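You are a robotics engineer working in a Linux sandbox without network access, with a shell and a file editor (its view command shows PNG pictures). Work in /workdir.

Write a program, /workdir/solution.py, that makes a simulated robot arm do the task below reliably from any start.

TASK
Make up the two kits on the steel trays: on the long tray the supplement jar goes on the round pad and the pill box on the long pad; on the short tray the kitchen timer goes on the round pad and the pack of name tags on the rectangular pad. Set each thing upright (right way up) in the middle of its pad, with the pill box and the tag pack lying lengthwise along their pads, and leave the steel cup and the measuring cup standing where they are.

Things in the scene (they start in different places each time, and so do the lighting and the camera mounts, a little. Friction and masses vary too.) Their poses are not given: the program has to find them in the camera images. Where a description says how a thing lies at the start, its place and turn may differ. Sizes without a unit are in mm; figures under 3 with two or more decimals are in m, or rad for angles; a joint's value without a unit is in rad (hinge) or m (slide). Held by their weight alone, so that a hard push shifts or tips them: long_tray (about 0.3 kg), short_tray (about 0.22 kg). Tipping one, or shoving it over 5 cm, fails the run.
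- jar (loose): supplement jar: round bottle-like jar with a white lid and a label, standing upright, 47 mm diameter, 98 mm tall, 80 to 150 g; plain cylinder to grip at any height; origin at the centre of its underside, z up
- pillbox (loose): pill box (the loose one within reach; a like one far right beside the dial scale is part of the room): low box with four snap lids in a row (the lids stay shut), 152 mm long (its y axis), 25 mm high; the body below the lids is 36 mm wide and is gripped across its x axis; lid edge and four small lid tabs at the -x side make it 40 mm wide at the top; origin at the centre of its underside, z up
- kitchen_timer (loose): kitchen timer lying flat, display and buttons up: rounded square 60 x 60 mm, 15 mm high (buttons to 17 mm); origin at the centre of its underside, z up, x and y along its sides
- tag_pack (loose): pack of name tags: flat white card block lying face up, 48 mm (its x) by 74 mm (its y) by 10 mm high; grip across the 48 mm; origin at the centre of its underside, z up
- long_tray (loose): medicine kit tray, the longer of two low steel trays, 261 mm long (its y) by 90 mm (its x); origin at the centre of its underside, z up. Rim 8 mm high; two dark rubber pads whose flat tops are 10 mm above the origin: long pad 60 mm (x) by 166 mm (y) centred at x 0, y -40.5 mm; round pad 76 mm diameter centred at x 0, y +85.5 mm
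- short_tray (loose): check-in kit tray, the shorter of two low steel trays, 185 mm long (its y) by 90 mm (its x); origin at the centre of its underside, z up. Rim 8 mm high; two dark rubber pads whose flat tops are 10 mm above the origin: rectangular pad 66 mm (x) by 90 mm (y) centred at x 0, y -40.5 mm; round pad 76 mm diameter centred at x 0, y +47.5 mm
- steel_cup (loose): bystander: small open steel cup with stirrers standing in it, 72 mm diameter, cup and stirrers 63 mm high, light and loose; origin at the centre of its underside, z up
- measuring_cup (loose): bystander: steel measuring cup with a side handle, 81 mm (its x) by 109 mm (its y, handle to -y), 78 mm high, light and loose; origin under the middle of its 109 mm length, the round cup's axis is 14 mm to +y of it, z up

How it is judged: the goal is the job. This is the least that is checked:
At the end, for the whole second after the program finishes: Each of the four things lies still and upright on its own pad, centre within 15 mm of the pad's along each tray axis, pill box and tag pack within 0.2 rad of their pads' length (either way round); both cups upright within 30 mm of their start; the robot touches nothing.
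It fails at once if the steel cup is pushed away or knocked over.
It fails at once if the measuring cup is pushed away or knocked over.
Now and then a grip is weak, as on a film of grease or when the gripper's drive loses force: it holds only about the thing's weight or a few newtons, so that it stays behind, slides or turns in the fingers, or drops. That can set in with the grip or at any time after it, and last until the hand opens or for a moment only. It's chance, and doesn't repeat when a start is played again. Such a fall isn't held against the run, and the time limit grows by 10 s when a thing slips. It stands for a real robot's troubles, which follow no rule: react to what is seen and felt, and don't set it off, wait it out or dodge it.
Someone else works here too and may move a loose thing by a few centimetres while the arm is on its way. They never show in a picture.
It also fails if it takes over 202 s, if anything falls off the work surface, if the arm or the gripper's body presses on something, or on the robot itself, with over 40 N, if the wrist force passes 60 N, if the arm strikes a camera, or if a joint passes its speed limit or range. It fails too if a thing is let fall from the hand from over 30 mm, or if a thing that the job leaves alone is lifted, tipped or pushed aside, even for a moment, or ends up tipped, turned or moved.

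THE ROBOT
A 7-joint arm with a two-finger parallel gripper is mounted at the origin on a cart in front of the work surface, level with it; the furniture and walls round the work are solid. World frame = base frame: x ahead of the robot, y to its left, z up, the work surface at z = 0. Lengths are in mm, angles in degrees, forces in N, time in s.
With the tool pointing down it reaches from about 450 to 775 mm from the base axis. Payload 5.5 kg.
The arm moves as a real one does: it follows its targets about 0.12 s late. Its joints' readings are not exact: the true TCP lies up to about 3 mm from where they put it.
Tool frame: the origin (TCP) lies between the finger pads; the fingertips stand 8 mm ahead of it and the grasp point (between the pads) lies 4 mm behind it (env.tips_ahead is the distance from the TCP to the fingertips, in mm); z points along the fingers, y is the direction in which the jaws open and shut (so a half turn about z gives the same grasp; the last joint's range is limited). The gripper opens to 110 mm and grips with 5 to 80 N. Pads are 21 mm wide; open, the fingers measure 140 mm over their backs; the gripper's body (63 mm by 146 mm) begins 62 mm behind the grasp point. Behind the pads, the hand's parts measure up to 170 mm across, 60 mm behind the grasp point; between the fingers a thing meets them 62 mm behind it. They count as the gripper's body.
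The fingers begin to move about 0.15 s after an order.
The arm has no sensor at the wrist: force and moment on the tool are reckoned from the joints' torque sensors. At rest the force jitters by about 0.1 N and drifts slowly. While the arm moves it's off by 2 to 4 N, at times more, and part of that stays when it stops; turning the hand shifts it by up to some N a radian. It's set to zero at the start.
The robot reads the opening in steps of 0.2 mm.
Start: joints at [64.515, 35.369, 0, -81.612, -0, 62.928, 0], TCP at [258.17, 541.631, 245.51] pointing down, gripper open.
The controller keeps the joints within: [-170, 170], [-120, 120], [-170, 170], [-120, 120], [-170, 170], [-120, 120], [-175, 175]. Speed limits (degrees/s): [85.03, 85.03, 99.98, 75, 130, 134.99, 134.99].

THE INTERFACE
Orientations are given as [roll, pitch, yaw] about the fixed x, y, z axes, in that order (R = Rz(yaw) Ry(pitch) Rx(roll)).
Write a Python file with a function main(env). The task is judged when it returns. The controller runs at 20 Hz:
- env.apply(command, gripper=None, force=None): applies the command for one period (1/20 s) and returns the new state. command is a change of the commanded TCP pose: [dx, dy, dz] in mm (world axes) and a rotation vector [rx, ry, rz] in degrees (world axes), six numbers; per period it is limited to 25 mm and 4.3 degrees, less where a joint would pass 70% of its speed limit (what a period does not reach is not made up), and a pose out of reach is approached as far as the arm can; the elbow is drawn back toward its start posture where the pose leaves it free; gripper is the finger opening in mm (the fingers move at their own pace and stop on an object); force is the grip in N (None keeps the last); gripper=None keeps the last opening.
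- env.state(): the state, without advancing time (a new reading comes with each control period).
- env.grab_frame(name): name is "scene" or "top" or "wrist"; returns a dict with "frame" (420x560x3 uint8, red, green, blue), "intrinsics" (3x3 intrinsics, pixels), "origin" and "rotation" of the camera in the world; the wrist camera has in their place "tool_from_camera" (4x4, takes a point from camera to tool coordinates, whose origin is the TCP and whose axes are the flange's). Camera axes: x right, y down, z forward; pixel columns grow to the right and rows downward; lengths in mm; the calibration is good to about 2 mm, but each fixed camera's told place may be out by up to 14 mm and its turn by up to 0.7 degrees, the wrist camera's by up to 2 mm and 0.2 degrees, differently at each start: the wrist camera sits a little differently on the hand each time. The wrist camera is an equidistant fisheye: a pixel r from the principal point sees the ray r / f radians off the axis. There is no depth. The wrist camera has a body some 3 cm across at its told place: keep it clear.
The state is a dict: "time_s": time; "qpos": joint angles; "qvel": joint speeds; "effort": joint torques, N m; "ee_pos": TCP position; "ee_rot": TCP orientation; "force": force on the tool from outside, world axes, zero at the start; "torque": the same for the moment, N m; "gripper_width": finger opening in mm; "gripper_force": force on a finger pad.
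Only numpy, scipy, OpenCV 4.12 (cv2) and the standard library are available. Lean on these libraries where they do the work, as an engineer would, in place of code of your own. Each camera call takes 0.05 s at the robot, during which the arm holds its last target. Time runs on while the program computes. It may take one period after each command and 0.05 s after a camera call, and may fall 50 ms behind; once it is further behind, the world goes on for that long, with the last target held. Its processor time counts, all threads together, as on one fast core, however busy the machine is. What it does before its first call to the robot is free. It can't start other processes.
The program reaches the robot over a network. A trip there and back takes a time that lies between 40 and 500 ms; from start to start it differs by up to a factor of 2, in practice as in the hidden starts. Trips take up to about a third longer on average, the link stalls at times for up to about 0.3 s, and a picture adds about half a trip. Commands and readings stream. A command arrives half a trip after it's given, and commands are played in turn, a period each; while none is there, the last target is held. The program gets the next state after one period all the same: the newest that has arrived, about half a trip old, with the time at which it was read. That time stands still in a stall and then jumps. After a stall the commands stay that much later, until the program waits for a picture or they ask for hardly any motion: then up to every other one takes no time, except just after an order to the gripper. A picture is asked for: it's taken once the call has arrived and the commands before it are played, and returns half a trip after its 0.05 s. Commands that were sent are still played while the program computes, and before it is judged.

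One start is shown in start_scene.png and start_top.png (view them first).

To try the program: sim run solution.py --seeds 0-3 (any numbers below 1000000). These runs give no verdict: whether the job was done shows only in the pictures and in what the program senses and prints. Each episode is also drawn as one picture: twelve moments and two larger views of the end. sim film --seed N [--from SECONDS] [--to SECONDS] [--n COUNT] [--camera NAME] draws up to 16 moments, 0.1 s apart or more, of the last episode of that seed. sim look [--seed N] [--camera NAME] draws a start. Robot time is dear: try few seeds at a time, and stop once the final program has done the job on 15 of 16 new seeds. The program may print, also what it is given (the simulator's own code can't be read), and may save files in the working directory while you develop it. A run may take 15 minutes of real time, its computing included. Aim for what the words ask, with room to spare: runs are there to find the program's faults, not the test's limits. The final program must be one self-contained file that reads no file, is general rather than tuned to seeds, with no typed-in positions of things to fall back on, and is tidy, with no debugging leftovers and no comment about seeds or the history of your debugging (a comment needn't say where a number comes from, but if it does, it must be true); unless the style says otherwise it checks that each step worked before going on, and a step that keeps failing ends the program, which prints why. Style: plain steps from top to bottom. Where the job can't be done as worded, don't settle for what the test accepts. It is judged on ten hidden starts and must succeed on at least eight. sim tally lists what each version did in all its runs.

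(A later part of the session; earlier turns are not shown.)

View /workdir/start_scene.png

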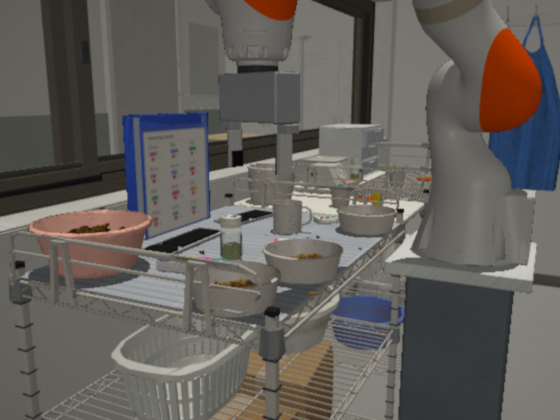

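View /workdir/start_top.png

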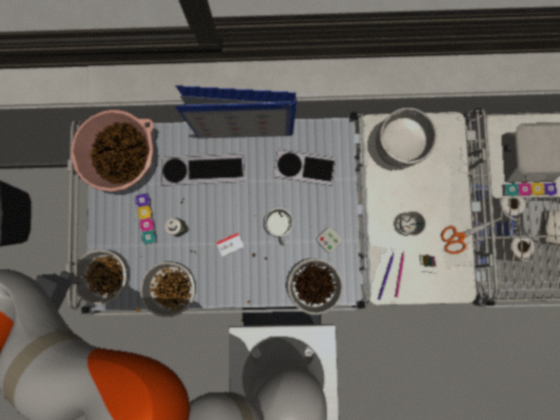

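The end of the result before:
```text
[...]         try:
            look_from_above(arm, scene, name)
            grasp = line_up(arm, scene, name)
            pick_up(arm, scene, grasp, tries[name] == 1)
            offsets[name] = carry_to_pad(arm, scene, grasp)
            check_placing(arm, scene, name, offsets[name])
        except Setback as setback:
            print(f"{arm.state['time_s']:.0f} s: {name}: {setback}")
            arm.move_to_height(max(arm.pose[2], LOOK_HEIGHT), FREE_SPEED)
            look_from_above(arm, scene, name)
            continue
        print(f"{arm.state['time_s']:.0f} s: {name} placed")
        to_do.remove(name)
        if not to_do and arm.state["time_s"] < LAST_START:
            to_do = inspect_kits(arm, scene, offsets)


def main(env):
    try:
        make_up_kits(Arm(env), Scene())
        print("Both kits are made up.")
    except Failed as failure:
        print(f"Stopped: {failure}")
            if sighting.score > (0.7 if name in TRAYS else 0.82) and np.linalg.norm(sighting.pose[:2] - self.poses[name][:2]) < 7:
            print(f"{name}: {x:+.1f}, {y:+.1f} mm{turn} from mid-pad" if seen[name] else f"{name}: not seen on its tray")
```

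```bash
cd /workdir && cat -n solution.py | sed -n 1,480p
```

```bash
cd /workdir && cat -n solution.py | sed -n 480,1000p
```

```text
     1	"""Make up the medicine kit and the check-in kit on their trays.
     2	
     3	Everything is found with the wrist camera: a picture is matched against a drawing of each
     4	thing's top face (the cups: against their rims). The hand always points down, so a pose,
     5	of the hand or of a thing, is [x, y, z, yaw] in mm and degrees; a thing's z is its underside.
     6	"""
     7	from dataclasses import dataclass
     8	from itertools import product
     9	
    10	import cv2
    11	import numpy as np
    12	from scipy import fft, ndimage, optimize
    13	from scipy.interpolate import interp1d
    14	from scipy.spatial.transform import Rotation
    15	
    16	cv2.setNumThreads(1)
    17	
    18	
    19	class Failed(Exception):
    20	    """The job cannot go on."""
    21	
    22	
    23	class Setback(Exception):
    24	    """This try at a thing went wrong; the hand is empty and another try can follow."""
    25	
    26	
    27	# ---------------------------------------------------------------- geometry
    28	
    29	def wrap(angle, period=360.0):
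    30	    return (angle + period / 2) % period - period / 2
    31	
    32	
    33	def to_world(pose, points):
    34	    """Points (..., 3) in the frame of a pose (..., 4), in world coordinates."""
    35	    pose, points = np.asarray(pose, float), np.asarray(points, float)
    36	    c, s = np.cos(np.radians(pose[..., 3])), np.sin(np.radians(pose[..., 3]))
    37	    x, y, z = points[..., 0], points[..., 1], points[..., 2]
    38	    return np.stack([pose[..., 0] + c * x - s * y, pose[..., 1] + s * x + c * y, pose[..., 2] + z], -1)
    39	
    40	
    41	def compose(pose, local):
    42	    return np.append(to_world(pose, local[:3]), pose[3] + local[3])
    43	
    44	
    45	def relative(pose, other):
    46	    """The pose `other` in the frame of `pose`."""
    47	    return np.append(to_world([0, 0, 0, -pose[3]], other[:3] - pose[:3]), wrap(other[3] - pose[3]))
    48	
    49	
    50	def grid(x0, x1, y0, y1, z, spacing):
    51	    xs = np.linspace(x0, x1, int(np.ceil(abs(x1 - x0) / spacing)) + 1)
    52	    ys = np.linspace(y0, y1, int(np.ceil(abs(y1 - y0) / spacing)) + 1)
    53	    return np.stack(np.meshgrid(xs, ys, [z]), -1).reshape(-1, 3)
    54	
    55	
    56	def rect(x0, x1, y0, y1):
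    57	    return np.array([(x0, y0), (x1, y0), (x1, y1), (x0, y1)], float)
    58	
    59	
    60	def disc(x, y, radius, corners=40):
    61	    angles = np.linspace(0, 2 * np.pi, corners, endpoint=False)
    62	    return np.c_[x + radius * np.cos(angles), y + radius * np.sin(angles)]
    63	
    64	
    65	def prism(outline, *heights):
    66	    return np.vstack([np.c_[outline, np.full(len(outline), z)] for z in heights])
    67	
    68	
    69	# ---------------------------------------------------------------- what the things look like
    70	
    71	def colour_features(rgb):
    72	    """Log brightness and two log colour ratios: a change of light mostly adds a constant."""
    73	    r, g, b = np.moveaxis(np.log(rgb.astype(np.float32) + 15), -1, 0)
    74	    return np.dstack([(r + g + b) / 3, r - g, (r + g) / 2 - b])
    75	
    76	
    77	class Face:
    78	    """A drawing of a top face at height z, made of (colour, polygon) patches on a plain ground.
    79	
    80	    `step` is the grain of the search in mm; `weights` weigh brightness and the colour ratios.
    81	    With `marks`, only dark marks narrower than that many mm count, which leaves shadows out.
    82	    `twin` is a relative pose in which the face looks nearly the same.
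    83	    """
    84	    PX = 4          # drawing pixels per mm
    85	    MARGIN = 5      # the surroundings are taken to be colourless this far out
    86	
    87	    def __init__(self, z, step, weights, marks, outline, ground, patches, twin=None):
    88	        self.z, self.step, self.weights, self.marks, self.twin = z, step, np.float32(weights), marks, twin
    89	        self.radius = np.linalg.norm(outline, axis=1).max()
    90	        self.centre = int((self.radius + 2 * self.MARGIN) * self.PX)
    91	        size = 2 * self.centre + 1
    92	        drawing = np.full((size, size, 3), ground, np.uint8)
    93	        for colour, polygon in patches:
    94	            self.paint(drawing, polygon, colour)
    95	        inside = self.paint(np.zeros((size, size), np.uint8), outline, 1)
    96	        self.features = self.filtered(colour_features(drawing), self.PX, 0)
    97	        self.support = np.float32(ndimage.distance_transform_edt(inside) > 1.5 * self.PX)
    98	
    99	        near = ndimage.distance_transform_edt(1 - inside) <= self.MARGIN * self.PX
   100	        every = int(step * self.PX / 2)
   101	        i, j = every * np.array(np.nonzero(near[::every, ::every]))
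   102	        self.points = np.c_[(i - self.centre) / self.PX, (j - self.centre) / self.PX, np.full(len(i), z)]
   103	        self.values = self.features[i, j]
   104	        self.counts = np.c_[self.support[i, j], np.ones((len(i), 2))] * (self.weights > 0)
   105	
   106	    def filtered(self, features, pixels_per_mm, own_blur):
   107	        """Weigh and blur the features of the drawing, or of a picture, so that the two compare."""
   108	        blur = np.sqrt(max((np.hypot(0.3 * self.step, 0.9) * pixels_per_mm) ** 2 - own_blur ** 2, 0.1))
   109	        features = features * self.weights
   110	        if self.marks:
   111	            kernel = np.ones((int(self.marks * pixels_per_mm) | 1,) * 2, np.uint8)
   112	            features[..., 0] = -cv2.morphologyEx(features[..., 0], cv2.MORPH_BLACKHAT, kernel)
   113	        return cv2.GaussianBlur(features, (0, 0), blur)
   114	
   115	    def paint(self, canvas, polygon, colour):
   116	        corners = (np.asarray(polygon)[:, ::-1] * self.PX + self.centre) * 16
   117	        return cv2.fillPoly(canvas, [np.int32(corners.round())], colour, shift=4)
   118	
   119	    def turned(self, yaw):
   120	        """Features and support on a world-aligned grid of `step` mm."""
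   121	        half = int(self.radius / self.step) + 1
   122	        k = self.step * self.PX
   123	        c, s = k * np.cos(np.radians(yaw)), k * np.sin(np.radians(yaw))
   124	        warp = np.array([[c, -s, self.centre - half * (c - s)], [s, c, self.centre - half * (s + c)]])
   125	        return [cv2.warpAffine(layer, warp, (2 * half + 1,) * 2, flags=cv2.INTER_LINEAR | cv2.WARP_INVERSE_MAP)
   126	                for layer in (self.features, self.support)]
   127	
   128	
   129	@dataclass
   130	class Kind:
   131	    size: tuple             # x, y, height
   132	    corner: float = 0       # corner radius seen from above
   133	    face: Face = None
   134	
   135	    def outline(self):
   136	        x, y = self.size[0] / 2, self.size[1] / 2
   137	        return disc(0, 0, x, 16) if self.corner == x else rect(-x, x, -y, y)
   138	
   139	
   140	WHITE, INK, RED, STEEL, RUBBER = (210, 210, 210), (70, 70, 75), (198, 80, 92), (140, 140, 140), (35, 35, 35)
   141	LIDS = {-57: (72, 160, 155), -19: (200, 72, 155), 19: (205, 180, 70), 57: (105, 68, 165)}
   142	
   143	KINDS = {
   144	    "pillbox": Kind((40, 152, 25), 0, Face(
   145	        25, 4, (0, 1, 1), 0, rect(-18, 18, -76, 76), WHITE,
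   146	        [patch for y, colour in LIDS.items() for patch in (
   147	            (colour, rect(-17, 17, y - 18.3, y + 18.3)), (colour, rect(17, 22, y - 6, y + 6)),
   148	            (WHITE, rect(-7, 7, y - 7, y + 7)))])),
   149	    "tag_pack": Kind((48, 74, 10), 0, Face(
   150	        10, 2.5, (1.8, 1, 1), 5, rect(-24, 24, -37, 37), WHITE,
   151	        [(RED, rect(13.8, 22, -35.5, 35.5))]
   152	        + [(INK, rect(-5.5, 4.7, y - 0.7, y + 0.7)) for y in (30, 21.2, 13.8, 9.8, 1.2, -6.1)]
   153	        + [(INK, rect(-6, -4.6, y0, y1)) for y0, y1 in ((24.3, 30), (14.5, 20.5), (4.2, 9.8), (-5.4, 0.5))],
   154	        twin=np.array([35.8, 0, 0, 180]))),
   155	    "kitchen_timer": Kind((60, 60, 17), 10, Face(
   156	        16, 2.5, (1.1, 1, 1), 5, rect(-27, 27, -27, 27), WHITE,
   157	        [(RED, disc(-18, 17, 6.4)), ((165, 165, 165), disc(-18, 0, 6.4)), ((112, 182, 118), disc(-18, -17, 6.4)),
   158	         ((175, 185, 168), rect(-1.3, 20.3, -22, 22))]
   159	        + [((75, 82, 75), stroke) for y in (13.3, 5.4, -10.5, -18.4) for stroke in (
   160	            rect(5, 6.2, y - 2.6, y + 2.6), rect(12.3, 13.5, y - 2.2, y + 2.2), rect(5, 13.5, y - 0.9, y + 0.9))])),
   161	    "jar": Kind((47, 47, 98), 23.5, Face(
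   162	        98, 1.6, (1, 1, 1), 10, disc(0, 0, 22), WHITE,
   163	        [((42, 54, 92), logo) for logo in (
   164	            [(-9.3, 11.4), (-13.8, 4.4), (-13.8, -3.6), (-8.8, -11.6), (-4.3, -12.6), (4.2, -12.3), (6.7, -10.1),
   165	             (1.7, -6.6), (-3.3, -8.6), (-7.3, -5.6), (-8.3, 1.4), (-8.3, 7.4)],
   166	            [(3.7, 12.7), (7.7, 11.4), (12, 4.9), (3.7, 6.7)],
   167	            rect(-8.3, -1.3, -0.5, 0.3))])),
   168	    "long_tray": Kind((90, 261, 10), 0, Face(
   169	        10, 4, (1, 0, 0), 0, rect(-47, 47, -137, 137), STEEL,
   170	        [(RUBBER, rect(-30, 30, -123.5, 42.5)), (RUBBER, disc(0, 85.5, 38))])),
   171	    "short_tray": Kind((90, 185, 10), 0, Face(
   172	        10, 4, (1, 0, 0), 0, rect(-47, 47, -99, 99), STEEL,
   173	        [(RUBBER, rect(-33, 33, -85.5, 4.5)), (RUBBER, disc(0, 47.5, 38))])),
   174	    "steel_cup": Kind((72, 72, 63), 36),
   175	    "measuring_cup": Kind((81, 81, 78), 40.5),
   176	}
   177	TRAYS = ("long_tray", "short_tray")
   178	CUPS = ("measuring_cup", "steel_cup")
   179	PAD_HEIGHT = 10
   180	
   181	
   182	@dataclass
   183	class Job:
   184	    """Where a thing goes and how it may be gripped."""
   185	    tray: str
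   186	    pad_y: float            # centre of its pad along the tray
   187	    symmetry: float         # it lies on its pad alike after each turn of so many degrees
   188	    grips: dict             # the hand's turn from the thing's x axis -> width between the jaws
   189	    tip_heights: tuple      # of the fingertips above its underside, best first
   190	    off_centre: tuple       # how far from its middle it may be gripped
   191	
   192	    def is_lengthwise(self):
   193	        return self.symmetry == 180
   194	
   195	
   196	JOBS = {                    # in the preferred order
   197	    "tag_pack": Job("short_tray", -40.5, 180, {90: 48, 270: 48, 0: 74, 180: 74}, (3.5,), (0, 10, 20)),
   198	    "kitchen_timer": Job("short_tray", 47.5, 90, dict.fromkeys(range(0, 360, 90), 60), (4, 7), (0, 9, 16, 22)),
   199	    "jar": Job("long_tray", 85.5, 30, dict.fromkeys(range(0, 360, 20), 46), (85,), (0, 6)),
   200	    "pillbox": Job("long_tray", -40.5, 180, {90: 36, 270: 36}, (12, 15, 19), (0, 12, 25, 38)),
   201	}
   202	
   203	
   204	# ---------------------------------------------------------------- seeing
   205	
   206	class View:
   207	    """A wrist picture, with the camera's pose and the pixels that the hand leaves free."""
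   208	
   209	    def __init__(self, shot, state):
   210	        self.features = colour_features(shot["frame"])
   211	        self.intrinsics = shot["intrinsics"]
   212	        tool = Rotation.from_euler("xyz", state["ee_rot"], degrees=True).as_matrix()
   213	        self.axes = tool @ shot["tool_from_camera"][:3, :3]
   214	        self.origin = state["ee_pos"] + tool @ shot["tool_from_camera"][:3, 3]
   215	        self.hand = np.append(state["ee_pos"], state["ee_rot"][2])
   216	
   217	        self.free = np.ones(self.features.shape[:2], np.uint8)
   218	        body_edge = self.project(to_world(self.hand, grid(-32, -32, -150, 150, 80, 10)))
   219	        body_edge = body_edge[np.argsort(body_edge[:, 0])]
   220	        below = [(body_edge[-1, 0], 1000), (body_edge[0, 0], 1000)]
   221	        cv2.fillPoly(self.free, [np.int32(np.vstack([body_edge, below]))], 0)
   222	        jaw = state["gripper_width"] / 2
   223	        for side in (-1, 1):
   224	            finger = prism(rect(-11, 11, side * jaw, side * (jaw + 15)), -8, 28, 64)
   225	            self.hide(self.free, to_world(self.hand, finger))
   226	
   227	    def project(self, points):
   228	        ray = (points - self.origin) @ self.axes
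   229	        off_axis = np.hypot(ray[..., 0], ray[..., 1]) + 1e-9
   230	        scale = self.intrinsics[0, 0] * np.arctan2(off_axis, ray[..., 2]) / off_axis
   231	        return ray[..., :2] * scale[..., None] + self.intrinsics[:2, 2]
   232	
   233	    def hide(self, mask, points):
   234	        hull = cv2.convexHull(np.int32(self.project(points).round()))
   235	        cv2.fillConvexPoly(mask, hull, 0)
   236	        cv2.polylines(mask, [hull], True, 0, 5)
   237	
   238	    def mask_without(self, poses, z):
   239	        """The pixels taken up neither by the hand nor by the given things' tops and sides above z."""
   240	        mask = self.free.copy()
   241	        for name, pose in poses.items():
   242	            kind = KINDS[name]
   243	            top = kind.size[2]
   244	            if np.linalg.norm(pose[:2] - self.origin[:2]) < 3 * (self.origin[2] - pose[2] - top) + kind.size[1]:
   245	                self.hide(mask, to_world(pose, prism(kind.outline(), np.clip(z - pose[2], 0, top), top)))
   246	        return mask
   247	
   248	    def sample(self, image, points):
   249	        pixels = np.float32(self.project(points))
   250	        return cv2.remap(image, pixels.reshape(len(pixels), -1, 2), None, cv2.INTER_LINEAR)
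   251	
   252	    def blurred(self, face, z):
   253	        return face.filtered(self.features, self.intrinsics[0, 0] / (self.origin[2] - z - face.z), 1.0)
   254	
   255	
   256	def plane(area, z, step):
   257	    x0, x1, y0, y1 = area
   258	    return np.stack(np.meshgrid(np.arange(x0, x1, step), np.arange(y0, y1, step), [z], indexing="ij"), -1)[:, :, 0]
   259	
   260	
   261	def likeness(covariance, picture_variance, drawing_variance):
   262	    """Correlation, damped where the picture has much less contrast than the drawing."""
   263	    return covariance / np.sqrt(drawing_variance * (picture_variance + 0.05 * drawing_variance) + 1e-6)
   264	
   265	
   266	def search(view, mask, face, area, z, yaws):
   267	    """The best few rough poses of a face with its centre in the area: masked correlation at each yaw."""
   268	    border = (int(face.radius / face.step) + 1) * face.step
   269	    points = plane(np.add(area, (-border, border, -border, border)), z + face.z, face.step)
   270	    picture, seen = view.sample(view.blurred(face, z), points), view.sample(np.float32(mask), points)
   271	    shape = [fft.next_fast_len(n, real=True) for n in seen.shape]
   272	
   273	    def spectra(values, weight):
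   274	        layers = np.dstack([np.ones_like(weight), values, (values ** 2).sum(-1)]) * weight[..., None]
   275	        return fft.rfft2(np.moveaxis(layers, -1, 0), shape)
   276	
   277	    p = spectra(picture, seen)
   278	    found = []
   279	    for yaw in np.arange(*yaws, max(10, 1.6 * np.degrees(face.step / face.radius))):
   280	        drawing, support = face.turned(yaw)
   281	        d = spectra(drawing, support).conj()
   282	        sums = fft.irfft2(np.concatenate([p * d[0], p[0] * d[1:], [(p[1:4] * d[1:4]).sum(0)]]), shape)
   283	        sums = sums[:, :seen.shape[0] - len(support) + 1, :seen.shape[1] - len(support) + 1]
   284	        count, p_sum, p_square, d_sum, d_square, product = sums[0], sums[1:4], sums[4], sums[5:8], sums[8], sums[9]
   285	        count = np.maximum(count, 1)
   286	        d_variance = np.maximum(d_square - (d_sum ** 2).sum(0) / count, 1e-3)
   287	        p_variance = np.maximum(p_square - (p_sum ** 2).sum(0) / count, 0)
   288	        score = likeness(product - (p_sum * d_sum).sum(0) / count, p_variance, d_variance)
   289	        score *= np.minimum(d_variance / (drawing[support > 0.5].var(0).sum() * support.sum()), 1) ** 0.3
   290	        i, j = np.unravel_index(score.argmax(), score.shape)
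   291	        found.append((score[i, j], np.array([area[0] + i * face.step, area[2] + j * face.step, z, yaw])))
   292	    found.sort(key=lambda match: -match[0])
   293	    return [pose for score, pose in found[:4] if score > 0.45]
   294	
   295	
   296	@dataclass
   297	class Sighting:
   298	    pose: np.ndarray
   299	    score: float = 0.0      # likeness of the part in view
   300	    shown: float = 0.0      # share of the drawing's contrast that is in view
   301	
   302	    def merit(self):
   303	        return self.score * self.shown ** 0.15
   304	
   305	    def is_good(self):
   306	        return self.merit() > 0.7
   307	
   308	
   309	def fit(view, mask, face, guess):
   310	    """Refine the x, y and yaw of a guessed pose by least squares."""
   311	    def centred(values, counts):
   312	        return (values - (values * counts).sum(0) / (counts.sum(0) + 1e-9)) * counts
   313	
   314	    seen = view.sample(mask, to_world(guess, face.points))[:, 0] > 0
   315	    points, counts = face.points[seen], face.counts[seen]
   316	    drawing = centred(face.values[seen], counts)
   317	    shown = (drawing ** 2).sum() / (centred(face.values, face.counts) ** 2).sum()
   318	    if shown < 0.15:
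   319	        return Sighting(guess)
   320	    image = view.blurred(face, guess[2])
   321	    free = np.eye(4)[[0, 1, 3]]
   322	
   323	    def picture(change):
   324	        pixels = view.project(to_world(guess + change @ free, points)).T[::-1]
   325	        layers = [ndimage.map_coordinates(image[..., k], pixels, order=1, mode="nearest") for k in range(3)]
   326	        return centred(np.stack(layers, -1), counts)
   327	
   328	    def mismatch(change):
   329	        values = picture(change)
   330	        return (values / (np.linalg.norm(values) + 1e-9) - drawing / np.linalg.norm(drawing)).ravel()
   331	
   332	    def slopes(change):
   333	        return optimize.approx_fprime(change, mismatch, 0.1)
   334	
   335	    change = optimize.least_squares(mismatch, np.zeros(3), slopes, x_scale=3, ftol=1e-3, max_nfev=15).x
   336	    values = picture(change)
   337	    score = likeness((values * drawing).sum(), (values ** 2).sum(), (drawing ** 2).sum())
   338	    return Sighting(guess + change @ free, score, shown)
   339	
   340	
   341	def find_face(view, mask, face, area, z, yaws):
   342	    sightings = [fit(view, mask, face, guess) for guess in search(view, mask, face, area, z, yaws)]
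   343	    best = max(sightings, key=Sighting.merit, default=Sighting(None))
   344	    if face.twin is not None and best.pose is not None:
   345	        return max(best, fit(view, mask, face, compose(best.pose, face.twin)), key=Sighting.merit)
   346	    return best
   347	
   348	
   349	def rim_votes(view, mask, kind, area):
   350	    """For each centre in the area: how much of a cup's rim shows as an edge, and how much is in view."""
   351	    step, radius = 1.5, kind.corner - 1.3
   352	    border = int(radius / step) + 4
   353	    points = plane(np.add(area, np.multiply((-1, 1, -1, 1), border * step)), kind.size[2] - 1, step)
   354	    light, seen = view.sample(view.features[..., 0], points), view.sample(np.float32(mask), points)
   355	    gx, gy = np.gradient(light)
   356	    weight = seen / (cv2.GaussianBlur(gx ** 2 + gy ** 2, (0, 0), 1) + 0.03 ** 2)
   357	    x, y = np.mgrid[-border:border + 1, -border:border + 1] * step
   358	    ring = np.exp(-0.5 * ((np.hypot(x, y) - radius) / 1.5) ** 2)
   359	    ring /= ring.sum()
   360	    twice = 2 * np.arctan2(y, x)
   361	    votes = (cv2.filter2D((gx ** 2 - gy ** 2) * weight, -1, ring * np.cos(twice))
   362	             + cv2.filter2D(2 * gx * gy * weight, -1, ring * np.sin(twice)))
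   363	    inner = (slice(border, -border),) * 2
   364	    return votes[inner], cv2.filter2D(seen, -1, ring)[inner], points[inner]
   365	
   366	
   367	class Scene:
   368	    """Where each loose thing was last seen."""
   369	
   370	    def __init__(self):
   371	        self.poses = {}
   372	
   373	    def mask(self, view, name):
   374	        """The pixels in which a thing may show. A tray hides nothing that can lie on it."""
   375	        others = {other: pose for other, pose in self.poses.items()
   376	                  if other != name and not (other in TRAYS and name in JOBS)}
   377	        return view.mask_without(others, KINDS[name].size[2])
   378	
   379	    def tray_under(self, pose):
   380	        for tray in TRAYS:
   381	            if tray in self.poses:
   382	                if np.all(np.abs(relative(self.poses[tray], pose)[:2]) < np.divide(KINDS[tray].size[:2], 2)):
   383	                    return tray
   384	        return None
   385	
   386	    def leans_on_tray(self, name, pose):
   387	        corners = [compose(pose, [x, y, 0, 0]) for x, y in KINDS[name].outline()]
   388	        return name in JOBS and not self.tray_under(pose) and any(map(self.tray_under, corners))
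   389	
   390	    def record(self, view, name, pose):
   391	        """Note a sighting, moved along the line of sight to the height at which the thing must lie."""
   392	        level = PAD_HEIGHT if name in JOBS and self.tray_under(pose) else 0
   393	        middle = PAD_HEIGHT / 2 if self.leans_on_tray(name, pose) else level
   394	        ray = pose[:3] + (0, 0, KINDS[name].face.z) - view.origin
   395	        self.poses[name] = np.array([*(pose[:2] + ray[:2] * (middle - pose[2]) / ray[2]), level, pose[3]])
   396	
   397	    def find(self, views, name, areas, z=0, yaws=(0, 360)):
   398	        """Search for a thing, in one area for each view; tells whether it was found."""
   399	        if name in CUPS:
   400	            return self.find_cup(views, name, areas)
   401	        sightings = [find_face(view, self.mask(view, name), KINDS[name].face, area, z, yaws)
   402	                     for view, area in zip(views, areas)]
   403	        best = np.argmax([sighting.merit() for sighting in sightings])
   404	        if sightings[best].is_good():
   405	            self.record(views[best], name, sightings[best].pose)
   406	        return sightings[best].is_good()
   407	
   408	    def find_cup(self, views, name, areas):
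   409	        best, centre = 0.55, None
   410	        for view, area in zip(views, areas):
   411	            votes, shown, points = rim_votes(view, self.mask(view, name), KINDS[name], area)
   412	            votes = votes / np.maximum(shown, 0.85)
   413	            if votes.max() > best:
   414	                best, centre = votes.max(), points.reshape(-1, 3)[votes.argmax()]
   415	        if centre is not None:
   416	            self.poses[name] = np.array([centre[0], centre[1], 0, 0])
   417	        return centre is not None
   418	
   419	    def follow(self, view, name, span=70):
   420	        """Find a thing again near its last place; tells whether it was found."""
   421	        x, y, z, yaw = self.poses[name]
   422	        yaws = (yaw - 30, yaw + 31) if name in TRAYS else (0, 360)
   423	        return self.find([view], name, [(x - span, x + span, y - span, y + span)], z, yaws)
   424	
   425	    def confirm(self, view, name):
   426	        """Like `follow`, but quicker for a thing that has stayed, and content with seeing a part of it."""
   427	        if name not in CUPS:
   428	            sighting = fit(view, self.mask(view, name), KINDS[name].face, self.poses[name])
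   429	            if sighting.score > (0.7 if name in TRAYS else 0.82) and np.linalg.norm(sighting.pose[:2] - self.poses[name][:2]) < 7:
   430	                self.record(view, name, sighting.pose)
   431	                return True
   432	        return self.follow(view, name, 55)
   433	
   434	    def in_plain_view(self, view, name):
   435	        """Whether the thing's top (half of it, if long) is in the free part of the picture and not too aslant."""
   436	        top = to_world(self.poses[name], prism(KINDS[name].outline(), KINDS[name].size[2]))
   437	        ray = top.mean(0) - view.origin
   438	        shown = view.sample(view.free, top).mean()
   439	        return shown >= (0.5 if KINDS[name].size[1] > 100 else 1) and np.hypot(*ray[:2]) < -1.1 * ray[2]
   440	
   441	    def pad(self, name):
   442	        return compose(self.poses[JOBS[name].tray], [0, JOBS[name].pad_y, PAD_HEIGHT, 0])
   443	
   444	    def viewing_yaw(self, name):
   445	        """The hand's yaw that puts the camera over the other half of the tray when at the thing's pad."""
   446	        return (self.poses[JOBS[name].tray][3] + np.copysign(90, JOBS[name].pad_y)) % 360
   447	
   448	    def obstacles(self, *left_out):
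   449	        rows = list(FURNITURE)
   450	        for name, (x, y, z, yaw) in self.poses.items():
   451	            if name not in left_out:
   452	                kind = KINDS[name]
   453	                rows.append((x, y, yaw, kind.size[0] / 2, kind.size[1] / 2, kind.corner, z + kind.size[2]))
   454	                if name == "steel_cup":         # the stirrers stand out of it
   455	                    rows.append((x, y, 0, 26, 26, 26, 95))
   456	                if name == "measuring_cup":     # the handle, anywhere within 30 degrees of the robot's side
   457	                    rows.append((x - 44, y, 0, 24, 36, 20, 68))
   458	        return np.float32(rows)
   459	
   460	
   461	# ---------------------------------------------------------------- keeping clear
   462	
   463	# The room's fixed furniture as rounded boxes: x, y, yaw, half sizes, corner radius, top.
   464	FURNITURE = [
   465	    (770, 97, 0, 40, 152, 0, 305),          # sign
   466	    (475, -250, 0, 290, 4, 0, 90),          # rail between the carts
   467	    (628, -246, 0, 35, 7, 0, 90),           # its two brackets
   468	    (322, -246, 0, 35, 7, 0, 90),
   469	    (475, -600, 0, 290, 20, 0, 90),         # right rail
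   470	    (475, 610, 0, 290, 20, 0, 90),          # left rail
   471	    (680, 481, 0, 124, 124, 124, 98),       # pink bowl
   472	    (748, 375, 0, 22, 22, 22, 100),         # its lug
   473	    (692, -378, 0, 84, 84, 84, 110),        # stack of bowls
   474	    (275, -102, 0, 80, 80, 80, 62),         # three feed bowls
   475	    (271, 328, 0, 80, 80, 80, 62),
   476	    (311, 525, 0, 80, 80, 80, 62),
   477	    (390, -530, 0, 45, 40, 20, 10),         # scissors
   478	    (320, -445, 0, 25, 25, 10, 45),         # clip of cards
   479	]
   480	TIPS = 8            # the fingertips stand this far below the TCP
```

```text
   480	TIPS = 8            # the fingertips stand this far below the TCP
   481	RELEASE = 14        # the jaws open by this much to let go
   482	LET_GO_HEIGHT = 1   # of a thing's underside when they do
   483	SPEED_LIMITS = np.array([85, 85, 75, 135, 135])
   484	
   485	
   486	def hand_shape(opening):
   487	    """Points on the undersides of the hand's parts, in the frame of the hand's pose."""
   488	    jaw = opening / 2
   489	    finger = np.vstack([grid(-11, 11, jaw, jaw + 15, -TIPS, 15), grid(-13, 13, jaw + 15, jaw + 30, 52, 15)])
   490	    body, camera = grid(-31.5, 31.5, -73, 73, 66, 21), grid(-95, -50, -2, 39, 110, 23)
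   491	    wrist = np.vstack([prism(disc(0, 0, 55, 12), 150), prism(disc(0, 0, 72, 24), 195)])
   492	    return np.vstack([finger, finger * (1, -1, 1), body, camera, wrist])
   493	
   494	
   495	@dataclass
   496	class Grasp:
   497	    name: str
   498	    pose: np.ndarray        # of the hand
   499	    held: np.ndarray        # the thing's pose relative to the hand
   500	    width: float
   501	    opening: float          # of the jaws on the way down
   502	    room: float             # clearance round the hand
   503	
   504	    def shape(self, opening):
   505	        """The hand with the thing in it."""
   506	        kind = KINDS[self.name]
   507	        x, y = np.divide(kind.size[:2], 2)
   508	        underside = prism(kind.outline(), 0) if kind.corner == x else grid(-x, x, -y, y, 0, 20)
   509	        return np.vstack([hand_shape(opening), to_world(self.held, underside)])
   510	
   511	    def depth(self):
   512	        """How far the fingertips reach below the thing's top."""
   513	        return KINDS[self.name].size[2] + self.held[2] + TIPS
   514	
   515	    def carrying_height(self):
   516	        """The TCP's height for carrying: low, yet the fingers pass over the thing if it falls on a tray."""
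   517	        return PAD_HEIGHT + KINDS[self.name].size[2] + 6 + TIPS
   518	
   519	
   520	def gaps(poses, shape, obstacles):
   521	    """Sideways and upward gaps, each indexed by pose, point of the shape and obstacle."""
   522	    points = np.float32(to_world(np.asarray(poses)[:, None], shape))[..., None]
   523	    x, y, yaw, half_x, half_y, corner, top = obstacles.T
   524	    c, s = np.cos(np.radians(yaw)), np.sin(np.radians(yaw))
   525	    dx, dy = points[:, :, 0] - x, points[:, :, 1] - y
   526	    u, v = np.abs(c * dx + s * dy) - (half_x - corner), np.abs(c * dy - s * dx) - (half_y - corner)
   527	    side = np.where((u > 0) & (v > 0), np.sqrt(u * u + v * v), np.maximum(u, v)) - corner
   528	    return side, points[:, :, 2] - top
   529	
   530	
   531	def clearance(poses, shape, obstacles):
   532	    return np.maximum(*gaps(poses, shape, obstacles)).min((1, 2))
   533	
   534	
   535	def joints(poses):
   536	    """Joints 1, 2, 4 (unsigned), 6 and 7 in degrees, for the elbow straight up."""
   537	    x, y, z, yaw = np.asarray(poses).T
   538	    out, up = np.hypot(x, y), z + 275.5 - 360
   539	    elbow = np.arccos(np.clip((out ** 2 + up ** 2 - 420 ** 2 - 400 ** 2) / (2 * 420 * 400), -1, 1))
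   540	    shoulder = np.arctan2(out, up) - np.arctan2(400 * np.sin(elbow), 420 + 400 * np.cos(elbow))
   541	    base = np.arctan2(y, x)
   542	    return np.degrees([base, shoulder, elbow, np.pi - shoulder - elbow, np.pi + base - np.radians(yaw)]).T
   543	
   544	
   545	def in_reach(poses):
   546	    q = joints(poses)
   547	    return (np.hypot(poses[:, 0], poses[:, 1]) > 414) & (q[:, 2] > 15) & (np.abs(q[:, 4]) < 160)
   548	
   549	
   550	def unwound(poses):
   551	    """The same poses, with the yaw that the last joint's range gives them."""
   552	    poses = np.array(poses, float)
   553	    bearing = np.degrees(np.arctan2(poses[:, 1], poses[:, 0]))
   554	    poses[:, 3] = bearing + (poses[:, 3] - bearing) % 360
   555	    return poses
   556	
   557	
   558	def rate(poses, shape, obstacles, yaw):
   559	    """Clearance of candidate poses, and a cost that shuns tight spots and long turns from `yaw`."""
   560	    room = np.where(in_reach(poses), clearance(poses, shape, obstacles), -100)
   561	    tightness = sum(weight * np.maximum(wanted - room, 0) for wanted, weight in ((3.5, 6), (6, 3), (18, 0.4)))
   562	    return room, tightness + 0.03 * np.abs(poses[:, 3] - yaw)
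   563	
   564	
   565	def plan_grasp(scene, name, hand=None):
   566	    """The roomy grip that is narrowest, most central and deepest; if `hand` is given, one turned like it."""
   567	    job, thing = JOBS[name], scene.poses[name]
   568	    obstacles = scene.obstacles(name, scene.tray_under(thing) if thing[2] >= PAD_HEIGHT else None)
   569	    heights = {tips: 0.5 * tips for tips in job.tip_heights}
   570	    if scene.leans_on_tray(name, thing) and job.tip_heights[0] < PAD_HEIGHT:
   571	        heights[PAD_HEIGHT + 3.5] = 30
   572	    offsets = np.union1d(job.off_centre, np.negative(job.off_centre))
   573	    options = np.array([(offset, 0, tips + TIPS, 0) for tips in heights for offset in offsets])
   574	    dislike = np.array([heights[tips] + 0.25 * abs(offset) for tips in heights for offset in offsets])
   575	    ranked = []
   576	    for (turn, width), (slack, squeeze) in product(job.grips.items(), ((24, 0), (15, 2.5))):
   577	        poses = unwound([compose(thing + (0, 0, 0, turn), option) for option in options])
   578	        room, cost = rate(poses, hand_shape(width + slack), obstacles, scene.viewing_yaw(name))
   579	        cost += dislike + 0.6 * width + squeeze + (0 if hand is None else 0.3 * np.abs(poses[:, 3] - hand[3]))
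   580	        best = np.argmin(cost)
   581	        grasp = Grasp(name, poses[best], relative(poses[best], thing), width, width + slack, room[best])
   582	        ranked.append((cost[best], grasp))
   583	    return min(ranked, key=lambda option: option[0])[1]
   584	
   585	
   586	def plan_placing(scene, grasp):
   587	    """The hand's pose for setting a thing down: mid-pad, or as little aside as sign and rail demand."""
   588	    job, pad = JOBS[grasp.name], scene.pad(grasp.name)
   589	    shifts = np.vstack([[(0, 0)]] + [disc(0, 0, distance, 8) for distance in (3, 5, 7, 9, 11)])
   590	    turns = np.arange(0, 360, job.symmetry) + (grasp.held[3] - pad[3] if grasp.name == "jar" else 0)
   591	    options = np.array([(*shift, LET_GO_HEIGHT, turn) for shift in shifts for turn in turns])
   592	    hand_from_thing = relative(grasp.held, np.zeros(4))
   593	    poses = unwound([compose(compose(pad, option), hand_from_thing) for option in options])
   594	    obstacles = scene.obstacles(grasp.name, job.tray)
   595	    room, cost = rate(poses, grasp.shape(grasp.width + RELEASE), obstacles, scene.viewing_yaw(grasp.name))
   596	    aside = np.linalg.norm(options[:, :2], axis=1)
   597	    best = np.argmin(cost + aside + 0.15 * aside ** 2)
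   598	    return poses[best], room[best], options[best, :2]
   599	
   600	
   601	def plan_way_out(pose, shape, obstacles):
   602	    """The nearest pose on the same level with open sky above the load, which may lie under a bowl's rim."""
   603	    shifts = np.vstack([[(0, 0)]] + [disc(0, 0, distance, 16) for distance in range(8, 60, 8)])
   604	    poses = pose + np.pad(shifts, ((0, 0), (0, 2)))
   605	    room = np.where(in_reach(poses), clearance(poses, shape, obstacles), -100)
   606	    return poses[np.argmin(np.linalg.norm(shifts, axis=1) + 10 * np.maximum(4 - room, 0))]
   607	
   608	
   609	def candidate_routes(start, goal):
   610	    """The straight way, then ways along lanes at fixed x; each with the turn made evenly, early or late."""
   611	    onward = np.copysign(min(80, abs(goal[1] - start[1]) / 2), goal[1] - start[1])
   612	    detours = [[(x, start[1] + first), (x, goal[1] - last)]
   613	               for x in range(440, 650, 25) for first in (0, onward, 60, -60) for last in (0, onward)]
   614	    for detour in [[], *detours]:
   615	        corners = np.array([start[:2], *detour, goal[:2]])
   616	        along = np.r_[0, np.cumsum(np.linalg.norm(np.diff(corners, axis=0), axis=1) + 1e-6)]
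   617	        u = np.linspace(0, 1, int((along[-1] + abs(goal[3] - start[3])) / 14) + 8)
   618	        line = np.stack([np.interp(u * along[-1], along, column) for column in corners.T], -1)
   619	        line = ndimage.uniform_filter1d(np.pad(line, ((2, 2), (0, 0)), "reflect", reflect_type="odd"), 5, 0)[2:-2]
   620	        for turn in (u, 1 - (1 - u) ** 3, u ** 3)[:3 if abs(goal[3] - start[3]) > 20 else 1]:
   621	            yield np.c_[line, start[2] + u * (goal[2] - start[2]), start[3] + turn * (goal[3] - start[3])]
   622	
   623	
   624	def plan_route(start, goal, shape, obstacles):
   625	    """Poses from above `start` to above `goal`, along a short and roomy way that has to climb little."""
   626	    side, above = gaps([start, goal], shape, obstacles)
   627	    margins = np.clip(np.where(above < 1, side, np.inf).min((0, 1)) - 1, 1, 15)
   628	    routes = []
   629	    for route in candidate_routes(start, goal):
   630	        if not in_reach(route).all():
   631	            continue
   632	        side, above = gaps(route, shape, obstacles)
   633	        climb = np.where(side < margins, np.maximum(10 - above, 0), 0).max((1, 2))
   634	        along = np.r_[0, np.cumsum(np.linalg.norm(np.diff(route * (1, 1, 0, 1.5), axis=0), axis=1))]
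   635	        climb = (climb - 1.2 * np.abs(along - along[:, None])).max(1)
   636	        climb = ndimage.uniform_filter1d(ndimage.maximum_filter1d(climb, 3), 3)
   637	        tightness = np.maximum(25 - np.maximum(side, above + 15 + climb[:, None, None]).min((1, 2)), 0)
   638	        route[:, 2] += climb
   639	        if in_reach(route).all():
   640	            routes.append((along[-1] * (1 + climb.mean() / 5 + tightness.mean() / 8) + 4 * climb.max(), route))
   641	            if len(routes) == 1 and climb.max() < 1 and tightness.mean() < 5:
   642	                break
   643	    if not routes:
   644	        raise Failed(f"no way within the arm's reach to {goal.round()}")
   645	    return min(routes, key=lambda option: option[0])[1]
   646	
   647	
   648	# ---------------------------------------------------------------- moving
   649	
   650	PERIOD = 0.05
   651	FREE_SPEED, CARRY_SPEED, FINE_SPEED, CREEP_SPEED = 250, 150, 40, 3
   652	GRIP, LIGHT_GRIP = 25, 6        # N; the light grip lets a thing slide rather than be pressed onto its pad
   653	BUMP = 35                       # N
   654	
   655	
   656	class Arm:
   657	    def __init__(self, env):
   658	        self.env = env
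   659	        self.state = env.state()
   660	        self.pose = unwound([[*self.state["ee_pos"], self.state["ee_rot"][2]]])[0]
   661	        self.opening = self.state["gripper_width"]
   662	        self.held_width = None
   663	        self.dropped_at = None
   664	        level = Rotation.from_euler("xyz", [180, 0, self.pose[3]], degrees=True)
   665	        tilt = level * Rotation.from_euler("xyz", self.state["ee_rot"], degrees=True).inv()
   666	        self.state = env.apply(np.r_[0, 0, 0, tilt.as_rotvec(degrees=True)])
   667	
   668	    def step(self, pose, **gripper):
   669	        dx, dy, dz, turn = pose - self.pose
   670	        self.state = self.env.apply([dx, dy, dz, 0, 0, turn], **gripper)
   671	        self.pose = np.array(pose, float)
   672	        if self.held_width and self.dropped_at is None and self.state["gripper_width"] < self.held_width - 3:
   673	            self.dropped_at = np.append(self.state["ee_pos"], self.state["ee_rot"][2])
   674	
   675	    def wait(self, periods):
   676	        for _ in range(periods):
   677	            self.step(self.pose)
   678	
   679	    def follow(self, route, speed):
   680	        """Run through the poses, easing in and out, with every joint well below its speed limit.
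   681	
   682	        Stops early if the load is lost; backs off and fails if the hand is pushed hard.
   683	        """
   684	        route = np.vstack([self.pose, route])
   685	        moves = np.diff(route, axis=0)
   686	        times = np.max([np.linalg.norm(moves[:, :3], axis=1) / speed, np.abs(moves[:, 3]) / 70,
   687	                        (np.abs(np.diff(joints(route), axis=0)) / (0.52 * SPEED_LIMITS)).max(1)], axis=0)
   688	        times = np.r_[0, np.cumsum(times + 1e-6)]
   689	        periods = int(np.ceil(times[-1] / PERIOD))
   690	        ease = 8 if speed > FINE_SPEED else 4
   691	        clock = np.cumsum(np.convolve(np.full(periods, times[-1] / periods), np.full(ease, 1 / ease)))
   692	        poses = interp1d(times, route, axis=0)(np.minimum(clock, times[-1]))
   693	        rising = np.allclose(moves[:, [0, 1, 3]], 0) and moves[:, 2].sum() > 0
   694	        for count, pose in enumerate(poses):
   695	            self.step(pose)
   696	            if self.dropped_at is not None and not rising:
   697	                leads = count + np.cumsum(np.linspace(0.85, 0.1, 6)) * (speed > FINE_SPEED)
   698	                for braking in interp1d(np.arange(len(poses)), poses, axis=0)(np.minimum(leads, len(poses) - 1)):
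   699	                    self.step(braking)
   700	                if not self.has_lost_load():
   701	                    self.follow(poses[min(int(leads[-1]) + 1, len(poses) - 1):], speed)
   702	                return
   703	            if np.linalg.norm(self.state["force"]) > BUMP and not rising:
   704	                for earlier in poses[count::-1][:20]:
   705	                    self.step(earlier)
   706	                raise Failed(f"the hand ran into something near {pose.round()}")
   707	
   708	    def move(self, goal, speed):
   709	        if np.abs(goal - self.pose).max() > 0.05 and self.dropped_at is None:
   710	            self.follow(np.linspace(self.pose, goal, 10)[1:], speed)
   711	
   712	    def move_to_height(self, z, speed):
   713	        self.move(np.array([*self.pose[:2], z, self.pose[3]]), speed)
   714	
   715	    def travel(self, goal, shape, obstacles):
   716	        speed = CARRY_SPEED if self.held_width else FREE_SPEED
   717	        route = plan_route(self.pose, goal, shape, obstacles)
   718	        self.move(route[0], speed)
   719	        if self.dropped_at is None:
   720	            self.follow(route, speed)
   721	        self.move(goal, speed)
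   722	
   723	    def look(self):
   724	        """Come to rest and take a picture; the rest pose also corrects any motion the arm fell short of."""
   725	        self.wait(7)
   726	        shot = self.env.grab_frame("wrist")
   727	        self.state = self.env.state()
   728	        view = View(shot, self.state)
   729	        error = relative(self.pose, view.hand)
   730	        if np.abs(error).max() > 1:
   731	            if np.abs(self.state["qvel"]).max() > 0.3:
   732	                return self.look()
   733	            self.pose = compose(self.pose, error)
   734	        return view
   735	
   736	    def open(self, opening):
   737	        self.opening, self.held_width, self.dropped_at = opening, None, None
   738	        self.step(self.pose, gripper=opening)
   739	
   740	    def wait_for_jaws(self, done):
   741	        deadline = self.state["time_s"] + 4
   742	        while not done(self.state["gripper_width"]):
   743	            if self.state["time_s"] > deadline:
   744	                return False
   745	            self.wait(1)
   746	        return True
   747	
   748	    def settled_width(self):
   749	        while True:
   750	            width, since = self.state["gripper_width"], self.state["time_s"]
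   751	            while self.state["time_s"] < since + 0.2:
   752	                self.wait(1)
   753	            if abs(self.state["gripper_width"] - width) < 0.5:
   754	                return self.state["gripper_width"]
   755	
   756	    def close(self):
   757	        """Close the jaws until they stand still; returns their opening."""
   758	        self.step(self.pose, gripper=0, force=GRIP)
   759	        self.wait_for_jaws(lambda width: width < self.opening - 4)
   760	        return self.settled_width()
   761	
   762	    def has_lost_load(self):
   763	        """Whether the jaws have closed on nothing; if they only gave way a little, the load is still there."""
   764	        if self.dropped_at is not None and self.settled_width() > 1.5:
   765	            self.held_width, self.dropped_at = self.state["gripper_width"], None
   766	        return self.dropped_at is not None
   767	
   768	
   769	# ---------------------------------------------------------------- the steps of the job
   770	
   771	SURVEY_ROWS = (         # where the hand stops to look; the second row is for what the first one missed
   772	    [np.array([492, y, 290, 180.0]) for y in (350, 150, -70, -320)],
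   773	    [np.array([420, y, 290, 180.0]) for y in (440, 240, 30, -180, -400)])
   774	LOOK_HEIGHT = 175       # of the TCP, for a look at a thing and its neighbours
   775	HOVER = 14              # the fingertips wait this far above a thing for the last look
   776	MIN_ROOM = 1.5          # no grip or setting down is tried with less clearance
   777	TRIES = 5
   778	LAST_START = 178        # s; a try begun later would not be finished in time
   779	
   780	
   781	def survey(arm, scene, names):
   782	    """Look along the whole work surface until the named things are found."""
   783	    for row in SURVEY_ROWS:
   784	        views = []
   785	        for pose in row if arm.pose[1] > 0 else row[::-1]:
   786	            arm.travel(pose, hand_shape(arm.opening), scene.obstacles())
   787	            views.append(arm.look())
   788	        areas = [(290, 700, view.hand[1] - 170, view.hand[1] + 160) for view in views]
   789	        names = [name for name in names if not scene.find(views, name, areas)]
   790	        if not names:
   791	            return
   792	    raise Failed(f"cannot see, right way up: {', '.join(names)}")
   793	
   794	
   795	def choose_next(scene, names):
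   796	    """Of the things that can be both gripped and set down: the first with plenty of room, or the roomiest."""
   797	    def ease(name):
   798	        grasp = plan_grasp(scene, name)
   799	        return min(grasp.room, plan_placing(scene, grasp)[1]) >= MIN_ROOM, min(grasp.room, 10)
   800	
   801	    return max(names, key=ease)
   802	
   803	
   804	def look_from_above(arm, scene, name):
   805	    """Bring the thing's pose, and its neighbours', up to date."""
   806	    grasp = plan_grasp(scene, name)
   807	    options = [(*grasp.pose[:2] + (shift, 0), LOOK_HEIGHT, grasp.pose[3] + turn)
   808	               for shift in (0, 40, -40, -90) for turn in (0, 90, -90)]
   809	    poses = unwound(options)
   810	    _, cost = rate(poses, hand_shape(grasp.opening), scene.obstacles(), grasp.pose[3])
   811	    cost += 0.05 * np.abs(poses[:, 0] - grasp.pose[0])
   812	    arm.travel(poses[np.argmin(cost)], hand_shape(arm.opening), scene.obstacles())
   813	    view = arm.look()
   814	    found = scene.follow(view, name, 110)
   815	    for other in (*JOBS, *TRAYS, *CUPS):
   816	        if other != name and scene.in_plain_view(view, other):
   817	            scene.confirm(view, other)
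   818	    if not found:
   819	        survey(arm, scene, [name])
   820	
   821	
   822	def line_up(arm, scene, name):
   823	    """Hover just over the thing until a fresh picture agrees with where the hand is."""
   824	    grasp = plan_grasp(scene, name)
   825	    for _ in range(4):
   826	        if grasp.room < MIN_ROOM:
   827	            raise Setback("no room for the hand round it")
   828	        opening = grasp.opening
   829	        hover = grasp.pose.copy()
   830	        hover[2] = scene.poses[name][2] + KINDS[name].size[2] + HOVER + TIPS
   831	        shape = hand_shape(max(opening, arm.opening))
   832	        arm.open(opening)
   833	        arm.travel(hover, shape, scene.obstacles(*TRAYS))
   834	        if not scene.follow(arm.look(), name, 50):
   835	            raise Setback("it is no longer under the hand")
   836	        grasp = plan_grasp(scene, name, arm.pose)
   837	        off = np.abs(grasp.pose - arm.pose)[[0, 1, 3]].max()
   838	        if off < 6 and grasp.opening <= opening and grasp.room >= MIN_ROOM:
   839	            arm.open(grasp.opening)
   840	            return grasp
   841	    raise Setback("it does not stay put")
   842	
   843	
   844	def let_go(arm, scene, grasp):
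   845	    """Open the jaws round a thing that stands on something, and rise clear of it."""
   846	    scene.poses[grasp.name] = compose(arm.pose, grasp.held)
   847	    arm.wait(3)
   848	    opening = min(max(grasp.width, arm.state["gripper_width"]) + RELEASE, 110)
   849	    arm.open(opening)
   850	    if not arm.wait_for_jaws(lambda width: width > opening - 2):
   851	        raise Failed("the jaws do not open")
   852	    arm.move_to_height(arm.pose[2] + 30, CARRY_SPEED)
   853	
   854	
   855	def set_down(arm, scene, grasp, pose):
   856	    """Lower the thing and let go. Should it drop first, the shut fingers must not be driven onto it:
   857	    so the hand creeps until its fingertips are below where the thing's top would then be."""
   858	    arm.move(np.array([*pose[:2], arm.pose[2], pose[3]]), FINE_SPEED)
   859	    tips_at_top = pose[2] - LET_GO_HEIGHT + grasp.depth()
   860	    arm.move_to_height(min(arm.pose[2], tips_at_top + 6), 4 * CREEP_SPEED)
   861	    arm.move_to_height(max(pose[2], tips_at_top - 3), CREEP_SPEED)
   862	    check_not_dropped(arm, scene, grasp)
   863	    arm.step(arm.pose, gripper=0, force=LIGHT_GRIP)
   864	    arm.move(pose, FINE_SPEED / 2)
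   865	    check_not_dropped(arm, scene, grasp)
   866	    let_go(arm, scene, grasp)
   867	
   868	
   869	def put_back(arm, scene, grasp, why):
   870	    set_down(arm, scene, grasp, grasp.pose + (0, 0, LET_GO_HEIGHT, 0))
   871	    raise Setback(why)
   872	
   873	
   874	def check_not_dropped(arm, scene, grasp):
   875	    """If the jaws have closed on nothing, note where the thing fell and give up this try."""
   876	    if arm.has_lost_load():
   877	        scene.poses[grasp.name] = compose(arm.dropped_at, grasp.held) * (1, 1, 0, 1)
   878	        arm.held_width = arm.dropped_at = None
   879	        raise Setback("it slipped out of the fingers")
   880	
   881	
   882	def look_while_holding(arm, scene, grasp):
   883	    check_not_dropped(arm, scene, grasp)
   884	    view = arm.look()
   885	    arm.wait(1)
   886	    check_not_dropped(arm, scene, grasp)
   887	    scene.poses[grasp.name] = compose(view.hand, grasp.held)
   888	    return view
   889	
   890	
   891	def pick_up(arm, scene, grasp, first_try):
   892	    """Grip the thing, lift it to carrying height, and see that it came along and sits firmly.
   893	
   894	    On later tries it may have been lying askew, so a crooked hold passes: the pad will level it.
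   895	    """
   896	    arm.move(np.array([*grasp.pose[:2], arm.pose[2], grasp.pose[3]]), FINE_SPEED)
   897	    arm.move(grasp.pose, 2 * FINE_SPEED)
   898	    width = arm.close()
   899	    if not -5 < width - grasp.width < (5 if first_try else 10):
   900	        let_go(arm, scene, grasp)
   901	        raise Setback(f"the jaws stopped at {width:.0f} mm instead of {grasp.width} mm")
   902	    arm.held_width = width
   903	    arm.move_to_height(grasp.carrying_height(), FINE_SPEED)
   904	    view = look_while_holding(arm, scene, grasp)
   905	    expected = scene.poses[grasp.name]
   906	    if arm.state["gripper_force"] < GRIP / 2:
   907	        put_back(arm, scene, grasp, "the grip is weak")
   908	    sighting = fit(view, view.free, KINDS[grasp.name].face, expected)
   909	    if sighting.score > 0.65 and np.linalg.norm(sighting.pose[:2] - expected[:2]) < 4.5:
   910	        grasp.held = relative(view.hand, sighting.pose)
   911	    elif first_try:
   912	        put_back(arm, scene, grasp, "it shifted in the fingers")
   913	
   914	
   915	def carry_to_pad(arm, scene, grasp):
   916	    """Carry the thing to just over its pad and set it down; returns its planned offset from mid-pad."""
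   917	    tray = JOBS[grasp.name].tray
   918	    pose, room, offset = plan_placing(scene, grasp)
   919	    if room < MIN_ROOM:
   920	        put_back(arm, scene, grasp, "no room for the hand at its pad")
   921	    shape, obstacles = grasp.shape(grasp.width), scene.obstacles(grasp.name, *TRAYS)
   922	    arm.move(plan_way_out(arm.pose, shape, obstacles), FINE_SPEED)
   923	    for _ in range(3):
   924	        over = np.array([*pose[:2], grasp.carrying_height(), pose[3]])
   925	        arm.travel(over, shape, obstacles)
   926	        if not scene.confirm(look_while_holding(arm, scene, grasp), tray):
   927	            arm.move_to_height(over[2] + 60, CARRY_SPEED)
   928	            scene.follow(look_while_holding(arm, scene, grasp), tray)
   929	            arm.move(over, CARRY_SPEED / 2)
   930	        pose, room, offset = plan_placing(scene, grasp)
   931	        if room < 0:
   932	            raise Failed(f"the {tray} has moved to where the hand has no room")
   933	        if np.abs(pose - arm.pose)[[0, 1, 3]].max() < 8:
   934	            set_down(arm, scene, grasp, pose)
   935	            return offset
   936	    raise Failed(f"the {tray} does not stay put")
   937	
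   938	
   939	def is_on_pad(scene, name, offset):
   940	    x, y, _, yaw = relative(scene.pad(name), scene.poses[name])
   941	    aligned = not JOBS[name].is_lengthwise() or abs(wrap(yaw, 180)) < 5
   942	    return aligned and np.all(np.abs([x, y]) < np.minimum(6 + np.abs(offset), 13.5))
   943	
   944	
   945	def check_placing(arm, scene, name, offset):
   946	    arm.move_to_height(LOOK_HEIGHT, FREE_SPEED)
   947	    view = arm.look()
   948	    if not scene.follow(view, name):
   949	        raise Setback("it is not to be seen on its pad")
   950	    scene.confirm(view, JOBS[name].tray)
   951	    if not is_on_pad(scene, name, offset):
   952	        raise Setback("it did not end up in the middle of its pad")
   953	
   954	
   955	def inspect_kits(arm, scene, offsets):
   956	    """Look at both trays once more; returns the things that are not as they should be."""
   957	    wrong = []
   958	    for tray in sorted(TRAYS, key=lambda tray: abs(scene.poses[tray][1] - arm.pose[1])):
   959	        x, y = scene.poses[tray][:2]
   960	        arm.travel(np.array([np.clip(x - 70, 450, 590), y - 18, 230, 180]), hand_shape(arm.opening), scene.obstacles())
   961	        view = arm.look()
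   962	        seen = {name: scene.follow(view, name) for name, job in JOBS.items() if job.tray == tray}
   963	        scene.confirm(view, tray)
   964	        for name in seen:
   965	            x, y, _, yaw = relative(scene.pad(name), scene.poses[name])
   966	            turn = f", {wrap(yaw, 180):+.1f} deg" if JOBS[name].is_lengthwise() else ""
   967	            print(f"{name}: {x:+.1f}, {y:+.1f} mm{turn} from mid-pad" if seen[name] else f"{name}: not seen on its tray")
   968	            if not (seen[name] and is_on_pad(scene, name, offsets[name])):
   969	                wrong.append(name)
   970	    return wrong
   971	
   972	
   973	def make_up_kits(arm, scene):
   974	    survey(arm, scene, [*TRAYS, "pillbox", "jar", "tag_pack", "kitchen_timer", *CUPS])
   975	    to_do, offsets, tries = list(JOBS), {}, dict.fromkeys(JOBS, 0)
   976	    while to_do:
   977	        name = choose_next(scene, to_do)
   978	        tries[name] += 1
   979	        if tries[name] > TRIES:
   980	            raise Failed(f"the {name} went wrong {TRIES} times")
   981	        if arm.state["time_s"] > LAST_START:
   982	            raise Failed(f"out of time with the {name} still to do")
   983	        try:
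   984	            look_from_above(arm, scene, name)
   985	            grasp = line_up(arm, scene, name)
   986	            pick_up(arm, scene, grasp, tries[name] == 1)
   987	            offsets[name] = carry_to_pad(arm, scene, grasp)
   988	            check_placing(arm, scene, name, offsets[name])
   989	        except Setback as setback:
   990	            print(f"{arm.state['time_s']:.0f} s: {name}: {setback}")
   991	            arm.move_to_height(max(arm.pose[2], LOOK_HEIGHT), FREE_SPEED)
   992	            look_from_above(arm, scene, name)
   993	            continue
   994	        print(f"{arm.state['time_s']:.0f} s: {name} placed")
   995	        to_do.remove(name)
   996	        if not to_do and arm.state["time_s"] < LAST_START:
   997	            to_do = inspect_kits(arm, scene, offsets)
   998	
   999	
  1000	def main(env):
```

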